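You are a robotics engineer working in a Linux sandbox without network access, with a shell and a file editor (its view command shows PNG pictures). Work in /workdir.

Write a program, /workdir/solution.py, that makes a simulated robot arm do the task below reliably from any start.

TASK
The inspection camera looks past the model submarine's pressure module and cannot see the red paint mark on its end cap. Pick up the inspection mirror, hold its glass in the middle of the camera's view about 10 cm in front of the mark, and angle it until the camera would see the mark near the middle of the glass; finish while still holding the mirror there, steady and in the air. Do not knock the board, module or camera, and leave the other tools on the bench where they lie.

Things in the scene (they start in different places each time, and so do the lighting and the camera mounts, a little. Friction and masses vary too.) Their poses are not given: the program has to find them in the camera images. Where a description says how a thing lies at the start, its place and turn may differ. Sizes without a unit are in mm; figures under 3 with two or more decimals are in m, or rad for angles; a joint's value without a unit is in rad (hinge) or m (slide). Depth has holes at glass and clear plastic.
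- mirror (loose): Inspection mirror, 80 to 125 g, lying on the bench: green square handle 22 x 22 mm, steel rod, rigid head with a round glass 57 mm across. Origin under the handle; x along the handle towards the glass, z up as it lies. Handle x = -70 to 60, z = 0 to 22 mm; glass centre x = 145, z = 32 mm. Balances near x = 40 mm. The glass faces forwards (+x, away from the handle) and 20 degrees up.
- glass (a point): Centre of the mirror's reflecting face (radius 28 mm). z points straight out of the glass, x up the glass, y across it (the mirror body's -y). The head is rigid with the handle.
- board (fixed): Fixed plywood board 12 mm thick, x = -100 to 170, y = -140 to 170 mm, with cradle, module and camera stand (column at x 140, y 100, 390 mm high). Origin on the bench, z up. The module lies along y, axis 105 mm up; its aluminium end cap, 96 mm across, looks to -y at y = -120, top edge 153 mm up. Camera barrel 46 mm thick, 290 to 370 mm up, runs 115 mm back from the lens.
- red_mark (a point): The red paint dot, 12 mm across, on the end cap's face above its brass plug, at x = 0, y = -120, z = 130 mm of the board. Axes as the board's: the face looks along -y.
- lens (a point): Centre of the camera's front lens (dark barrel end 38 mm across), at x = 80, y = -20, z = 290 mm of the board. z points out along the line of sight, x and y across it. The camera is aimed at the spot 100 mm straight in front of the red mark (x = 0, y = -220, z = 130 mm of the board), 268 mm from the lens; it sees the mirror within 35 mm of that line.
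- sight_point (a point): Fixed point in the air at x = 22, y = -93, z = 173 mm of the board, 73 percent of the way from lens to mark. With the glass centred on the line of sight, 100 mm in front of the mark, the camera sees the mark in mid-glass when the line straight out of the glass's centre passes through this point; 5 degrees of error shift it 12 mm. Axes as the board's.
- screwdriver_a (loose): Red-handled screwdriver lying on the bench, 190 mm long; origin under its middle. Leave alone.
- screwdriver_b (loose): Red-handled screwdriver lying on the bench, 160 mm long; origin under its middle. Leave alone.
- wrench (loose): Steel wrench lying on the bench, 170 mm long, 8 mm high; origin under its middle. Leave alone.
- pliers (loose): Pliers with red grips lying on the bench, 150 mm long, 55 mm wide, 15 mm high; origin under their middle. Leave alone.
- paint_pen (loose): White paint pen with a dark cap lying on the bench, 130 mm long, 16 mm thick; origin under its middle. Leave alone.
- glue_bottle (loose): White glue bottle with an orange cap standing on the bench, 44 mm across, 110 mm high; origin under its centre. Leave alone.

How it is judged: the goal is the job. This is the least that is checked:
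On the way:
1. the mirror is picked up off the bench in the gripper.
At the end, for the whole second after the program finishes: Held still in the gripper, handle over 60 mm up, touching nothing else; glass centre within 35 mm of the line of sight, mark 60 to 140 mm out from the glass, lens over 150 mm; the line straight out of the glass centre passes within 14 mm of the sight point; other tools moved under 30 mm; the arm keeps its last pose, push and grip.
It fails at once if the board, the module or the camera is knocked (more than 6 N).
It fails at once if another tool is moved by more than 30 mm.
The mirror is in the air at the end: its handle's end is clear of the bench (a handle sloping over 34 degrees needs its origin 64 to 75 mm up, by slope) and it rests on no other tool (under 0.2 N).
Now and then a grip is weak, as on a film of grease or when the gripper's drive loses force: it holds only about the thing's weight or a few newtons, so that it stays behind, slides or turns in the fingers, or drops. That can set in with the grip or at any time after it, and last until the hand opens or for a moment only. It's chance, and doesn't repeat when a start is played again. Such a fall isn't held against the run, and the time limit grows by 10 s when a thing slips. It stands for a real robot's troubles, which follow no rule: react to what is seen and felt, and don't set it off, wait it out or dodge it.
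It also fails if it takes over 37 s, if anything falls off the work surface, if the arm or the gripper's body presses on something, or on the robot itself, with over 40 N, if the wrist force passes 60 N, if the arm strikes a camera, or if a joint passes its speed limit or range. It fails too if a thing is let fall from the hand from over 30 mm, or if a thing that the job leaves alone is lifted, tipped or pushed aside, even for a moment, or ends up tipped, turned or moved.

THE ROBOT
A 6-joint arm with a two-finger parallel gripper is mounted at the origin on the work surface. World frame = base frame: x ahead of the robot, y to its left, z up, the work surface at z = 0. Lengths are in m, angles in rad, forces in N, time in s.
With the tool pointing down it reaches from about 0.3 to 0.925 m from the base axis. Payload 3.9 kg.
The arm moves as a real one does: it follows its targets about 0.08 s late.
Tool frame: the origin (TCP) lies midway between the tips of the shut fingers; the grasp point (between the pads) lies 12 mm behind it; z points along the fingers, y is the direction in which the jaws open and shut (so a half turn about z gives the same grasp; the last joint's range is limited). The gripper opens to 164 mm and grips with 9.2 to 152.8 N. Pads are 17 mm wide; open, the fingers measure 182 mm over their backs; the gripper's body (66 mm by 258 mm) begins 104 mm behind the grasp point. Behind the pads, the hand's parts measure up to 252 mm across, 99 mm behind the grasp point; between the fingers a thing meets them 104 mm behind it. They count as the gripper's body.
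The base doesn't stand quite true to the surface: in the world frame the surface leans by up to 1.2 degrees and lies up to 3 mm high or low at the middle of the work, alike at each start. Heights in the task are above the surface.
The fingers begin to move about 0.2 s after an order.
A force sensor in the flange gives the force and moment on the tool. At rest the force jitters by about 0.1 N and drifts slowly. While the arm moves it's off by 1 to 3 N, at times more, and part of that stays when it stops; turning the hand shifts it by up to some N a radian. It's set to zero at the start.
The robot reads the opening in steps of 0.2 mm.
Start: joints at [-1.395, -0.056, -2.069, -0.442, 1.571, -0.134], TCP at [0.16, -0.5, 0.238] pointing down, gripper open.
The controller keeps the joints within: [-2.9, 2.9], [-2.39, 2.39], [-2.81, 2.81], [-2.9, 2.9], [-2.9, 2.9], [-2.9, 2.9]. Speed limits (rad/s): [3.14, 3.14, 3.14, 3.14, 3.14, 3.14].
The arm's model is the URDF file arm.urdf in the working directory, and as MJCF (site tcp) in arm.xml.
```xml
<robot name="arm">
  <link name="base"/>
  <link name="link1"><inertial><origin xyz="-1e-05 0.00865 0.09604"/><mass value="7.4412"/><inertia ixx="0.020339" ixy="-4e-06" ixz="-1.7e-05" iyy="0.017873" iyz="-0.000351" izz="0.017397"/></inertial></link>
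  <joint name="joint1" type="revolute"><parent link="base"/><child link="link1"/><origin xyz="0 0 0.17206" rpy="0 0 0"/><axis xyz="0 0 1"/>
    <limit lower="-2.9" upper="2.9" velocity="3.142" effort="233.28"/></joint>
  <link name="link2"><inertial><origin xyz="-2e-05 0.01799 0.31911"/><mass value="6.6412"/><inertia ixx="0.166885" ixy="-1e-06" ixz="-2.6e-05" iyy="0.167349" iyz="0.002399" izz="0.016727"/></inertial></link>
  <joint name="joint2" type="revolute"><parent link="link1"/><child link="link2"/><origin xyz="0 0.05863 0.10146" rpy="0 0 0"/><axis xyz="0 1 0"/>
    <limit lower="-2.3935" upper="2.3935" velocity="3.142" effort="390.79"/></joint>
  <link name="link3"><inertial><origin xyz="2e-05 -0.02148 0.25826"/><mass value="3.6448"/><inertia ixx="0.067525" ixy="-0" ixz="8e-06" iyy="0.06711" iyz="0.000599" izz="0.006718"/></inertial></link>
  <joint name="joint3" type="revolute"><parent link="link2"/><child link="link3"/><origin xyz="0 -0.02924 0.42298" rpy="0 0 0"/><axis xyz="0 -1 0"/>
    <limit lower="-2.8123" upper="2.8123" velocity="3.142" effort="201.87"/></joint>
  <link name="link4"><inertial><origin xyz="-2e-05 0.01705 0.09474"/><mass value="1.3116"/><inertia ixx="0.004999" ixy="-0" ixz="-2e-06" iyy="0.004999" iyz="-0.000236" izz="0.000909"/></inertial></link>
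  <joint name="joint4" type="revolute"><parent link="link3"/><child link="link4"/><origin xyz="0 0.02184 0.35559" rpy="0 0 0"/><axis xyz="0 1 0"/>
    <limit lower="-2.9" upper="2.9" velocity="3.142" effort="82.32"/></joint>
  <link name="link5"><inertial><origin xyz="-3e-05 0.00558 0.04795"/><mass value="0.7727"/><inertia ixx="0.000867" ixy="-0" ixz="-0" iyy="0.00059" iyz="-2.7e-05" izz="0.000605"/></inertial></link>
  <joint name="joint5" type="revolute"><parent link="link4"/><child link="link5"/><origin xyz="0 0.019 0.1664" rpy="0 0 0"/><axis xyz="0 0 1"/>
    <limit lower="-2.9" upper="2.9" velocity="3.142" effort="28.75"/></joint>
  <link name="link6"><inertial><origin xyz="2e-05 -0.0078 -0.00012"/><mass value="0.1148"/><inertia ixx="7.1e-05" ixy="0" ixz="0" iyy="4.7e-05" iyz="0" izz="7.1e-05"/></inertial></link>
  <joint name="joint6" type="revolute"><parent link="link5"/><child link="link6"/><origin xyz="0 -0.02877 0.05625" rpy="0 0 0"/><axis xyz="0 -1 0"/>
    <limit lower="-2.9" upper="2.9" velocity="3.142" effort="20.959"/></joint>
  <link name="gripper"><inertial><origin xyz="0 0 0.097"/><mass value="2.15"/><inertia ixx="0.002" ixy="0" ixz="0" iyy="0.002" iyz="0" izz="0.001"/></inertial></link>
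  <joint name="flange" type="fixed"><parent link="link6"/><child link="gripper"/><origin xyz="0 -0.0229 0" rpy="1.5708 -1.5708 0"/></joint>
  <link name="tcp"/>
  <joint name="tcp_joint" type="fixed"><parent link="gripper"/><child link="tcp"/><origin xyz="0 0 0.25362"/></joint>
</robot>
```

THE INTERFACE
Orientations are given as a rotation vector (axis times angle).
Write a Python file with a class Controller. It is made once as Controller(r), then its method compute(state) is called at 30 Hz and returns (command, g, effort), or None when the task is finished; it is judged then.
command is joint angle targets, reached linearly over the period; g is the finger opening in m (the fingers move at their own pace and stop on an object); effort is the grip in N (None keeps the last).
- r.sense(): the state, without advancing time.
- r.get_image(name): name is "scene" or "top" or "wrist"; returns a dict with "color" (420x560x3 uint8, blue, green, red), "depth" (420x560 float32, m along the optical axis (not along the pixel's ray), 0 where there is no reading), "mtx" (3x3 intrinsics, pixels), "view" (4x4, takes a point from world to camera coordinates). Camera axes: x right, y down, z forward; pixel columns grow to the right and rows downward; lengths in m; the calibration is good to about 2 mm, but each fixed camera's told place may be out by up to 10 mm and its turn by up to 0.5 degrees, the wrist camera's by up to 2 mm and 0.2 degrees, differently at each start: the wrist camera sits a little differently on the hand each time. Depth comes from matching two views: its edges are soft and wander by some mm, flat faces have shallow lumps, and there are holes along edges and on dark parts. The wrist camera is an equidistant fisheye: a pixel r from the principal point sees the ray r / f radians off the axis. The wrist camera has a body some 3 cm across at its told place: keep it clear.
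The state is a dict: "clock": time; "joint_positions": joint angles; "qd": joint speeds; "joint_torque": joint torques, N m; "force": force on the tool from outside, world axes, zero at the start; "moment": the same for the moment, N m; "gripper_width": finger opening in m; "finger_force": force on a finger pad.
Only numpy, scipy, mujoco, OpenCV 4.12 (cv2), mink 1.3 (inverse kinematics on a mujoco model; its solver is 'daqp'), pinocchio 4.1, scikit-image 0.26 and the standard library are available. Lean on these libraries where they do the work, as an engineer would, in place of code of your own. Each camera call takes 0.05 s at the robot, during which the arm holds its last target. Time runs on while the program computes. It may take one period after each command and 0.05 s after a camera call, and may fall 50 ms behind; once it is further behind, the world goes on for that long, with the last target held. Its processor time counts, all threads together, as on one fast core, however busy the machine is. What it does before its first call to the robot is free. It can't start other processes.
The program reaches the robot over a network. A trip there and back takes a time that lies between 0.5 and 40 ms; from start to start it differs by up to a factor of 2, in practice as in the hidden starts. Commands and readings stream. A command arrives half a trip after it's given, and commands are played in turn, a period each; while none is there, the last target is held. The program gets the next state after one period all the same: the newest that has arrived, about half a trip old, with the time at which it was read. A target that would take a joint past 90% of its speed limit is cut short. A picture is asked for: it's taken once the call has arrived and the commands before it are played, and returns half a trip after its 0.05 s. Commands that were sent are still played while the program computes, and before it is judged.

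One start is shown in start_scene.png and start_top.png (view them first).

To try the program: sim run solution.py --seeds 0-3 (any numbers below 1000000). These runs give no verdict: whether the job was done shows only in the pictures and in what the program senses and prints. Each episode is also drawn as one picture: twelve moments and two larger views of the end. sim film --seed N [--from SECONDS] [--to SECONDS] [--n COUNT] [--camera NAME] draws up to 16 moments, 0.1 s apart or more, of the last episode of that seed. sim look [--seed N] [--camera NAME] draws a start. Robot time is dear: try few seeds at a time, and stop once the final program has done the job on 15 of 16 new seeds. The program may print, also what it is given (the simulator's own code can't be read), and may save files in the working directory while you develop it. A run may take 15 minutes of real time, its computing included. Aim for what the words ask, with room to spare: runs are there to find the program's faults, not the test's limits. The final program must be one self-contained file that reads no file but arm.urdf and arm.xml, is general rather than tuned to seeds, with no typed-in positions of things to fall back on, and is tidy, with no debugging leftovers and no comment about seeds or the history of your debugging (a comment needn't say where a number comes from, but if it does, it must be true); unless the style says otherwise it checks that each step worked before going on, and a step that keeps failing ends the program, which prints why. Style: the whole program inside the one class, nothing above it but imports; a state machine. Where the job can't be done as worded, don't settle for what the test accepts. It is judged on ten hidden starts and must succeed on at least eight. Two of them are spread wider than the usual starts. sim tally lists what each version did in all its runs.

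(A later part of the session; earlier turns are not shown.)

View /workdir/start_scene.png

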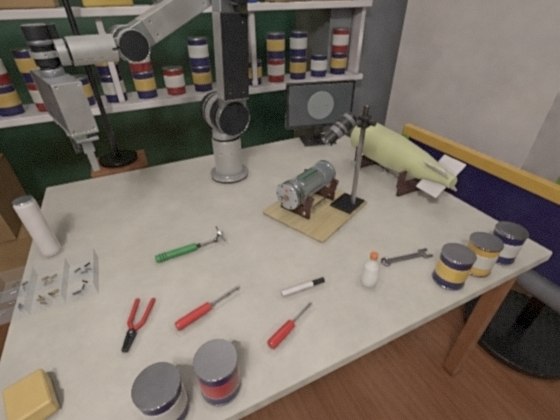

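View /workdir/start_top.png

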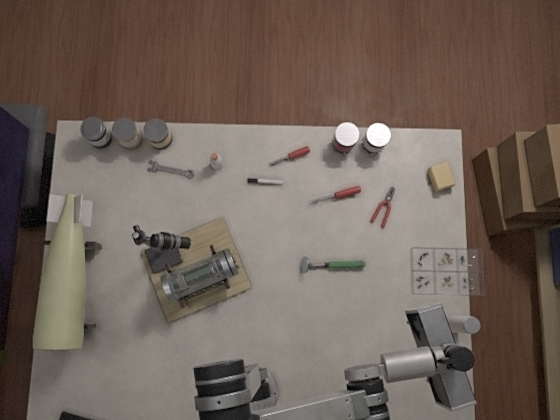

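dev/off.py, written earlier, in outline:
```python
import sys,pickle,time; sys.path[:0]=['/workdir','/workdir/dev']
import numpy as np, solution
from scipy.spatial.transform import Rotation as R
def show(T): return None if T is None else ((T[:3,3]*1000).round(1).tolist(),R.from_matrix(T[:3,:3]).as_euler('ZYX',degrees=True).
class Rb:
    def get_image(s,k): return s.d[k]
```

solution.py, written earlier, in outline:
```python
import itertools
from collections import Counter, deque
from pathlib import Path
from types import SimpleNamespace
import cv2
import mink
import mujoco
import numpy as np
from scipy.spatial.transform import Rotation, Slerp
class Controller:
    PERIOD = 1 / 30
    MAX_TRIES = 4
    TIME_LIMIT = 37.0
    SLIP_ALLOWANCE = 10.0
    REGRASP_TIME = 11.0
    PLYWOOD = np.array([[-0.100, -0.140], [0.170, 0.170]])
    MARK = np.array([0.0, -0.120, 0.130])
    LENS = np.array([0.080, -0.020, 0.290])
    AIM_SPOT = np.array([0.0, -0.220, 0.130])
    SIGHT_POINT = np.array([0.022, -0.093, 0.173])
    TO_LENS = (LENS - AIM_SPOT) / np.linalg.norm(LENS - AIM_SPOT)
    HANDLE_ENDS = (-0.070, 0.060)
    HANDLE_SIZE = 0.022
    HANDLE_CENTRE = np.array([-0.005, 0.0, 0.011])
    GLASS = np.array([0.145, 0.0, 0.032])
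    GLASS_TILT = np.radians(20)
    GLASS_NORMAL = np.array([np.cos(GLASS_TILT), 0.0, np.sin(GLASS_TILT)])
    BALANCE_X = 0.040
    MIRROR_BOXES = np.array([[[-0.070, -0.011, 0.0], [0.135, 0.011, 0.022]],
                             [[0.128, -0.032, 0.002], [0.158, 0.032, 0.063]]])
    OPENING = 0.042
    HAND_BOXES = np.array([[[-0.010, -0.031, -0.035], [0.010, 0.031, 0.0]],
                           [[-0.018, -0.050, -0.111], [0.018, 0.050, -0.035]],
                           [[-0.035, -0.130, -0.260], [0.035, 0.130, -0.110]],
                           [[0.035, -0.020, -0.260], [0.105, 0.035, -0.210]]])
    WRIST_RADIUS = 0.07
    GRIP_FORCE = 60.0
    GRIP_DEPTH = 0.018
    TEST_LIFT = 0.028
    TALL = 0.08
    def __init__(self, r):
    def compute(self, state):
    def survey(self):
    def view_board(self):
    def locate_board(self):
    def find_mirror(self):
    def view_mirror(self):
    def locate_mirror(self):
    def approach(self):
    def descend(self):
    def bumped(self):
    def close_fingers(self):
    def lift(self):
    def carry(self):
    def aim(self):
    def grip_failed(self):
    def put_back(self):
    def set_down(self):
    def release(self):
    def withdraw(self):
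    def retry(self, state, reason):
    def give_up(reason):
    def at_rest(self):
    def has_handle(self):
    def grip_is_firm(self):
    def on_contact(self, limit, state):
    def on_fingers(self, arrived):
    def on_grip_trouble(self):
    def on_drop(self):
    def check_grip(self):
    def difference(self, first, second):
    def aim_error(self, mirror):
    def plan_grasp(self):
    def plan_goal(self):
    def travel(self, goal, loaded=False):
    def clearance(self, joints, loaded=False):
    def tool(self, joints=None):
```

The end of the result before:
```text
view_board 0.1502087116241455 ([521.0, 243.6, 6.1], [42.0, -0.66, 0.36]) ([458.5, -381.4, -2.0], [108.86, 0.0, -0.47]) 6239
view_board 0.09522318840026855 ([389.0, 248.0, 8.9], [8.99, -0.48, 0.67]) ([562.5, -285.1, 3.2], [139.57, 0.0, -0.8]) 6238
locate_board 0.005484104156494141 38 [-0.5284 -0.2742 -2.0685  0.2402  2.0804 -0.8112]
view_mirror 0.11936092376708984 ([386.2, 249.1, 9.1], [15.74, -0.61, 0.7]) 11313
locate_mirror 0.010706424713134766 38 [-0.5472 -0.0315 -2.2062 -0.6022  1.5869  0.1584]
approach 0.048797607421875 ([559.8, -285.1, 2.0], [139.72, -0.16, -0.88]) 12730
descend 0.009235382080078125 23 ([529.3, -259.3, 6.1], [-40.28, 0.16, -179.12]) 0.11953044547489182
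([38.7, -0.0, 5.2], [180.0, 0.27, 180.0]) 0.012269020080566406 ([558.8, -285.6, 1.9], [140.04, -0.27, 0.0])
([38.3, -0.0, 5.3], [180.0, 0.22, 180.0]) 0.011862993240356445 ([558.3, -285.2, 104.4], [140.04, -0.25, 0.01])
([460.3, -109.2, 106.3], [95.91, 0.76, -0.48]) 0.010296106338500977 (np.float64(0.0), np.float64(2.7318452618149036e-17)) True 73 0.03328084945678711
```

```bash
cd /workdir; cat > dev/log.py <<'E'
import sys, os, pickle
sys.path[:0]=['/workdir','/workdir/dev']
import numpy as np
import solution
from off import show
class Rec:
    def __init__(s,r,c): s.r=r; s.c=c; s.ims=[]
    def get_image(s,k):
        im=s.r.get_image(k); s.ims.append((s.c.state.__name__ if s.c.state else 'end',k,im,s.c.sensed)); return im
class Controller(solution.Controller):
    def __init__(s,r):
        s.rec=Rec(r,s); super().__init__(s.rec); s.trace=[]; s.names=[]
    def fit_in_hand(s):
        h=super().fit_in_hand(); print(f"   {s.sensed['clock']:.1f} in hand",show(h),round(s.sensed['finger_force'],1),s.sensed['gripper_width'],s.sensed['force'].round(1)); return h
    def fit_board(s,v):
        b=super().fit_board(v); print('   board',show(s.board),'->',show(b)); return b
    def plan_grasp(s):
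        g=super().plan_grasp(); print('   mirror',show(s.mirror),'grasp',None if g is None else (show(np.linalg.inv(s.mirror)@g),round(s.clearance(s.solve(g)),3))); return g
    def compute(s,st):
        out=super().compute(st)
        n=s.state.__name__ if s.state else 'END'
        s.trace.append((n,st))
        if not s.names or s.names[-1][0]!=n: s.names.append((n,round(st['clock'],1)))
        if out is None:
            print('  ',' '.join(f'{a}@{b}' for a,b in s.names))
            for k in ('scene','top'): s.rec.get_image(k)
            i=len([f for f in os.listdir('/workdir/data') if f.startswith('r')]); print('   saved',i)
            pickle.dump(dict(ims=s.rec.ims,trace=s.trace,board=s.board,held=s.held_as,tool=s.tool(),goal=s.goal,bench=s.bench,mirror=s.mirror),open(f'/workdir/data/r{i}.pkl','wb'))
        return out
E
sim run dev/log.py --seeds 0,6,9,10
```

```text
seed 0: ran (11.21 s, 0.17 s of it while the program computed)
  peaks (forces smoothed over 0.04 s; joint_speed as a share of its limit): {'wrist_N': 4.48, 'joint_speed': 0.43}
  printed:
       board ([389.0, 248.0, 8.6], [9.0, -0.47, 0.64]) -> ([386.3, 249.0, 8.7], [15.49, -0.6, 0.69])
       mirror ([559.3, -284.7, 2.1], [140.26, -0.12, -0.9]) grasp (([40.0, 0.0, 4.0], [180.0, 0.0, 180.0]), np.float64(0.122))
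       5.6 in hand ([40.2, 0.0, 4.3], [180.0, 0.16, 180.0]) 60.0 0.02163 [-6.2 -0.7  0.3]
       6.3 in hand ([40.2, 0.0, 4.4], [180.0, 0.11, 180.0]) 60.0 0.02163 [-6.4 -0.5 -0.9]
       9.2 in hand ([40.4, 0.0, 4.3], [180.0, 0.1, 180.0]) 60.0 0.02163 [ 2.2 -0.9 -1. ]
       9.7 in hand ([40.3, 0.0, 4.3], [180.0, 0.12, 180.0]) 60.0 0.02163 [ 2.5 -0.7 -0.9]
    holding the mirror: glass 0.2 mm from its place, its axis 0.2 mm from the sight point
       locate_board@0.0 locate_mirror@1.6 descend@3.2 close_fingers@4.2 lift@5.1 carry@5.6 aim@6.3 END@9.7
       saved 3
seed 6: ran (11.4 s, 0.17 s of it while the program computed)
  peaks (forces smoothed over 0.04 s; joint_speed as a share of its limit): {'wrist_N': 4.4, 'joint_speed': 0.52}
  printed:
       board ([372.8, 228.7, 5.4], [15.0, -0.45, 0.62]) -> ([379.8, 232.1, 5.6], [25.24, -0.67, 0.52])
       mirror ([637.6, -179.7, 1.9], [101.13, -0.57, -0.54]) grasp (([40.0, 0.0, 4.0], [-180.0, 0.0, -180.0]), np.float64(0.062))
       6.7 in hand ([40.7, -0.0, 3.0], [180.0, 0.21, 180.0]) 60.0 0.02163 [ 0.4 -0.4 -0.5]
       7.5 in hand ([40.6, -0.0, 3.1], [180.0, 0.24, 180.0]) 60.0 0.02163 [ 0.5 -0.2 -0.7]
       9.4 in hand ([40.0, -0.0, 3.0], [180.0, 0.14, 180.0]) 60.0 0.02163 [ 0.2 -0.6 -1.2]
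       9.9 in hand ([40.7, -0.0, 3.0], [180.0, 0.18, 180.0]) 60.0 0.02163 [ 0.3 -0.4 -1.1]
    holding the mirror: glass 0.1 mm from its place, its axis 0.1 mm from the sight point
       locate_board@0.0 locate_mirror@1.6 descend@4.2 close_fingers@5.3 lift@6.2 carry@6.7 aim@7.5 END@9.9
       saved 2
seed 9: ran (11.77 s, 0.15 s of it while the program computed)
  peaks (forces smoothed over 0.04 s; joint_speed as a share of its limit): {'wrist_N': 4.1, 'joint_speed': 0.43}
  printed:
       board ([416.4, 217.6, 3.5], [30.0, -0.46, 0.32]) -> ([404.4, 214.5, 5.6], [36.75, -0.89, 0.27])
       mirror ([482.7, -322.7, -0.1], [158.38, 0.28, -0.68]) grasp (([40.0, 0.0, 4.0], [180.0, 0.0, 180.0]), np.float64(0.138))
       5.8 in hand ([40.1, -0.0, 3.7], [-180.0, 0.22, -180.0]) 60.0 0.02163 [-0.5  3.6 -0.2]
       6.6 in hand ([40.1, -0.0, 3.7], [-180.0, 0.21, -180.0]) 60.0 0.02163 [-0.6  4.  -1.4]
       9.8 in hand ([40.1, -0.0, 3.7], [-180.0, 0.22, -180.0]) 60.0 0.02163 [-0.5  0.3 -1. ]
       10.3 in hand ([39.9, -0.0, 3.7], [-180.0, 0.17, -180.0]) 60.0 0.02163 [-0.1  0.5 -1.1]
    holding the mirror: glass 0.2 mm from its place, its axis 0.2 mm from the sight point
       locate_board@0.0 locate_mirror@1.8 descend@3.4 close_fingers@4.5 lift@5.3 carry@5.8 aim@6.6 END@10.3
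       saved 0
seed 10: ran (11.1 s, 0.11 s of it while the program computed)
  peaks (forces smoothed over 0.04 s; joint_speed as a share of its limit): {'wrist_N': 3.31, 'joint_speed': 0.44}
  printed:
       board ([442.8, 68.7, 2.1], [15.0, -0.49, 0.55]) -> ([435.9, 72.7, 3.9], [18.99, -0.65, 0.6])
       mirror ([537.5, -242.0, -0.8], [151.02, 0.19, -0.85]) grasp (([40.0, -0.0, 4.0], [180.0, 0.0, 180.0]), np.float64(0.066))
       5.7 in hand ([38.7, 0.0, 3.6], [-180.0, 0.33, -180.0]) 60.0 0.02163 [-0.  -2.6  0.1]
       6.4 in hand ([38.7, 0.0, 3.6], [-180.0, 0.3, -180.0]) 60.0 0.02163 [ 0.1 -2.3 -1.3]
       9.1 in hand ([38.8, 0.0, 3.5], [-180.0, 0.28, -180.0]) 60.0 0.02163 [ 0.2  0.2 -1.2]
       9.6 in hand ([38.8, 0.0, 3.6], [-180.0, 0.32, -180.0]) 60.0 0.02163 [ 0.1  0.1 -1.5]
    holding the mirror: glass 0.2 mm from its place, its axis 0.2 mm from the sight point
       locate_board@0.0 locate_mirror@1.6 descend@3.3 close_fingers@4.4 lift@5.2 carry@5.7 aim@6.4 END@9.6
       saved 1
seed 0 drawn, picture: /workdir/pics/film_8_0.png
seed 6 drawn, picture: /workdir/pics/film_8_6.png
seed 9 drawn, picture: /workdir/pics/film_8_9.png
seed 10 drawn, picture: /workdir/pics/film_8_10.png
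4 run
```

View /workdir/pics/film_8_10.png

```bash
cd /workdir; cat > dev/chk.py <<'E'
"""Independent check from the scene camera's last picture: mirror against board in the same image."""
import sys,pickle; sys.path[:0]=['/workdir','/workdir/dev']
import numpy as np, cv2, solution
from off import Rb
from scipy.optimize import least_squares
C=solution.Controller
tiles=[]
for i in sys.argv[1:]:
    D=pickle.load(open(f'data/r{i}.pkl','rb')); r=Rb(); c=C(r); c.bench=D['bench']
    r.d={'scene':[im for s,k,im,_ in D['ims'] if k=='scene'][-1]}; v=c.look('scene')
    B=D['board'];M=D['tool']@D['held']
    Q=c.apply(np.linalg.inv(B),v.points); ok=v.valid&(cv2.morphologyEx(v.depth,cv2.MORPH_GRADIENT,np.ones((3,3),np.uint8))<.03)
    red=v.red*(np.linalg.norm(Q-C.MARK,axis=2)<.035); m=red>.7*red.max(); off=Q[m].mean(0)-C.MARK
    Pw=c.apply(B,Q-off); L=c.apply(np.linalg.inv(M),Pw)
    g=v.valid&(v.green>.12)&(abs(L[...,1])<.03)&(abs(L[...,2]-.011)<.03)&(abs(L[...,0])<.09)
    hd=ok&(np.linalg.norm(L-C.GLASS,axis=2)<.04)
    print(i,'cam offset',(off*1e3).round(0),'red',red.max().round(2),'| handle y,z 5/95%',(np.percentile(L[g][:,1:],[5,95],axis=0).T*1e3).round(0).tolist(),'tail x',(np.percentile(L[g][:,0],1)*1e3).round(0),'| head mid',((np.percentile(L[hd],[3,97],axis=0).mean(0)-C.GLASS)*1e3).round(0) if hd.any() else None)
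    def pr(P):
        P=c.apply(np.linalg.inv(v.pose),P+B[:3,:3]@off);return P[...,:2]/P[...,2:]*np.diag(v.matrix)[:2]+v.matrix[:2,2]
    ce=pr(c.apply(B,C.AIM_SPOT)).astype(int); x0,y0=ce[0]-75,ce[1]-60; S=4
    im=cv2.resize(r.d['scene']['color'][y0:y0+105,x0:x0+140],None,fx=S,fy=S,interpolation=cv2.INTER_CUBIC)
    up=np.cross(C.GLASS_NORMAL,[0,1,0]);a=np.linspace(0,6.28,14)[:,None]
    pts=[*c.apply(M,C.GLASS+.03*(np.cos(a)*up+np.sin(a)*[0,1,0])),*c.apply(M,[[x,y,z] for x in(-.07,.06) for y in(-.011,.011) for z in (0,.022)]),*c.apply(B,[C.LENS,[.17,-.14,.012],[-.1,-.14,.012],[.14,.1,.39],[.17,.17,.012]])]
    for p in pr(np.array(pts)): cv2.circle(im,tuple(((p-[x0,y0]+.5)*S).astype(int).tolist()),2,(255,0,255),-1)
    cv2.putText(im,i,(5,20),0,.7,(0,255,255),2);tiles.append(im)
while len(tiles)%3: tiles.append(tiles[0]*0)
cv2.imwrite('m.png',np.vstack([np.hstack(tiles[i:i+3]) for i in range(0,len(tiles),3)]))
E
python dev/chk.py 0 1 2 3
```

View /workdir/m.png

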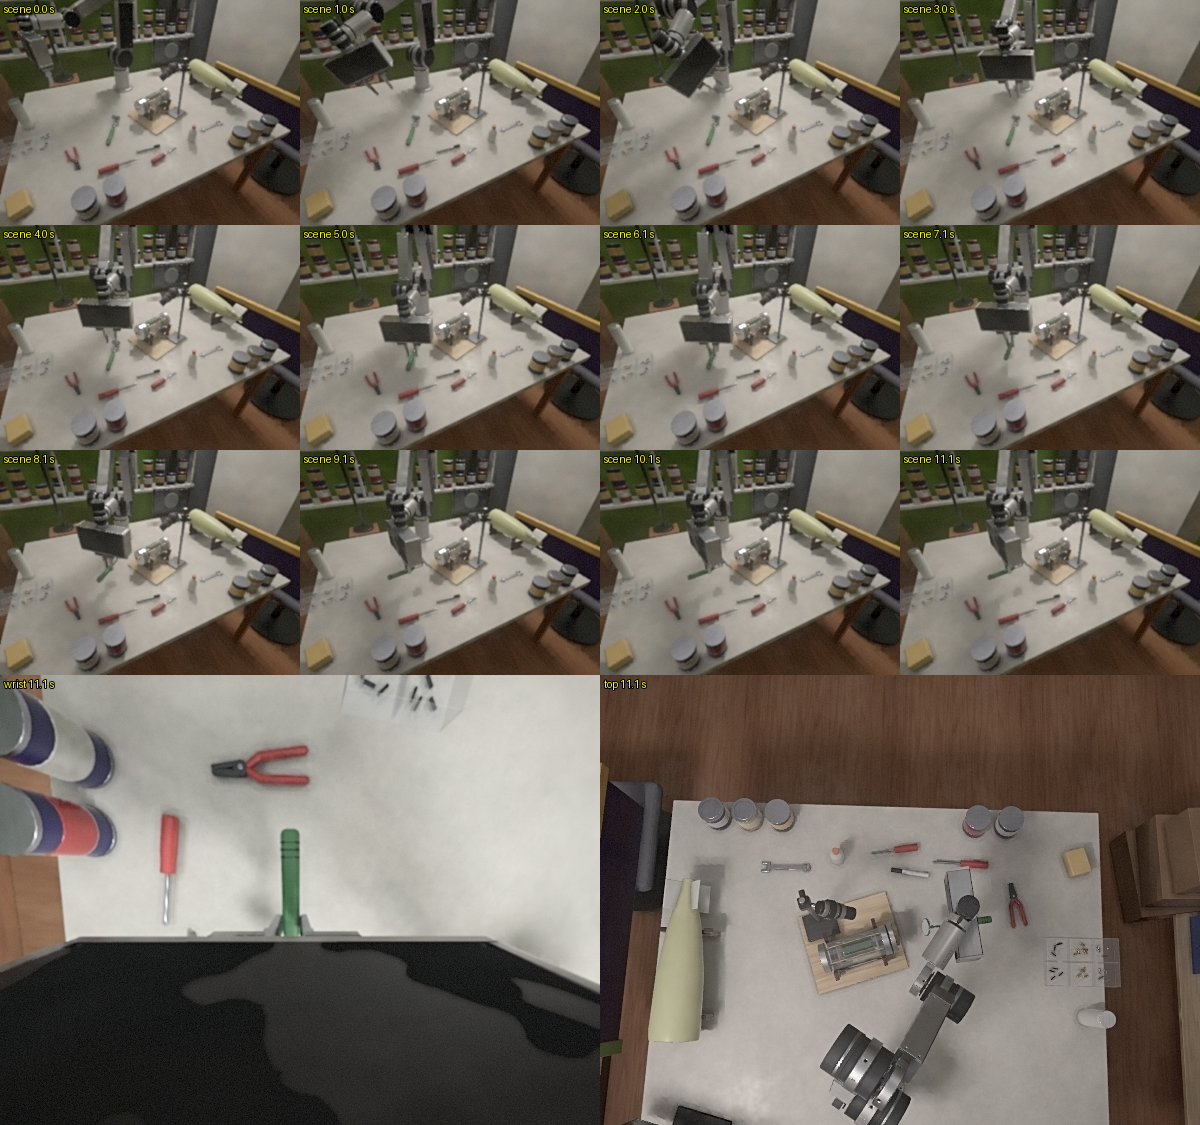

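```text
/workdir/dev/chk.py:13: RuntimeWarning: Mean of empty slice.
  red=v.red*(np.linalg.norm(Q-C.MARK,axis=2)<.035); m=red>.7*red.max(); off=Q[m].mean(0)-C.MARK
numpy/_core/_methods.py:136: RuntimeWarning: invalid value encountered in divide
  ret = um.true_divide(
Traceback (most recent call last):
  File "/workdir/dev/chk.py", line 17, in <module>
    print(i,'cam offset',(off*1e3).round(0),'red',red.max().round(2),'| handle y,z 5/95%',(np.percentile(L[g][:,1:],[5,95],axis=0).T*1e3).round(0).tolist(),'tail x',(np.percentile(L[g][:,0],1)*1e3).round(0),'| head mid',((np.percentile(L[hd],[3,97],axis=0).mean(0)-C.GLASS)*1e3).round(0) if hd.any() else None)
                                                                                           ~~~~~~~~~~~~~^^^^^^^^^^^^^^^^^^^^^^^^^^
IndexError: index -1 is out of bounds for axis 0 with size 0
```

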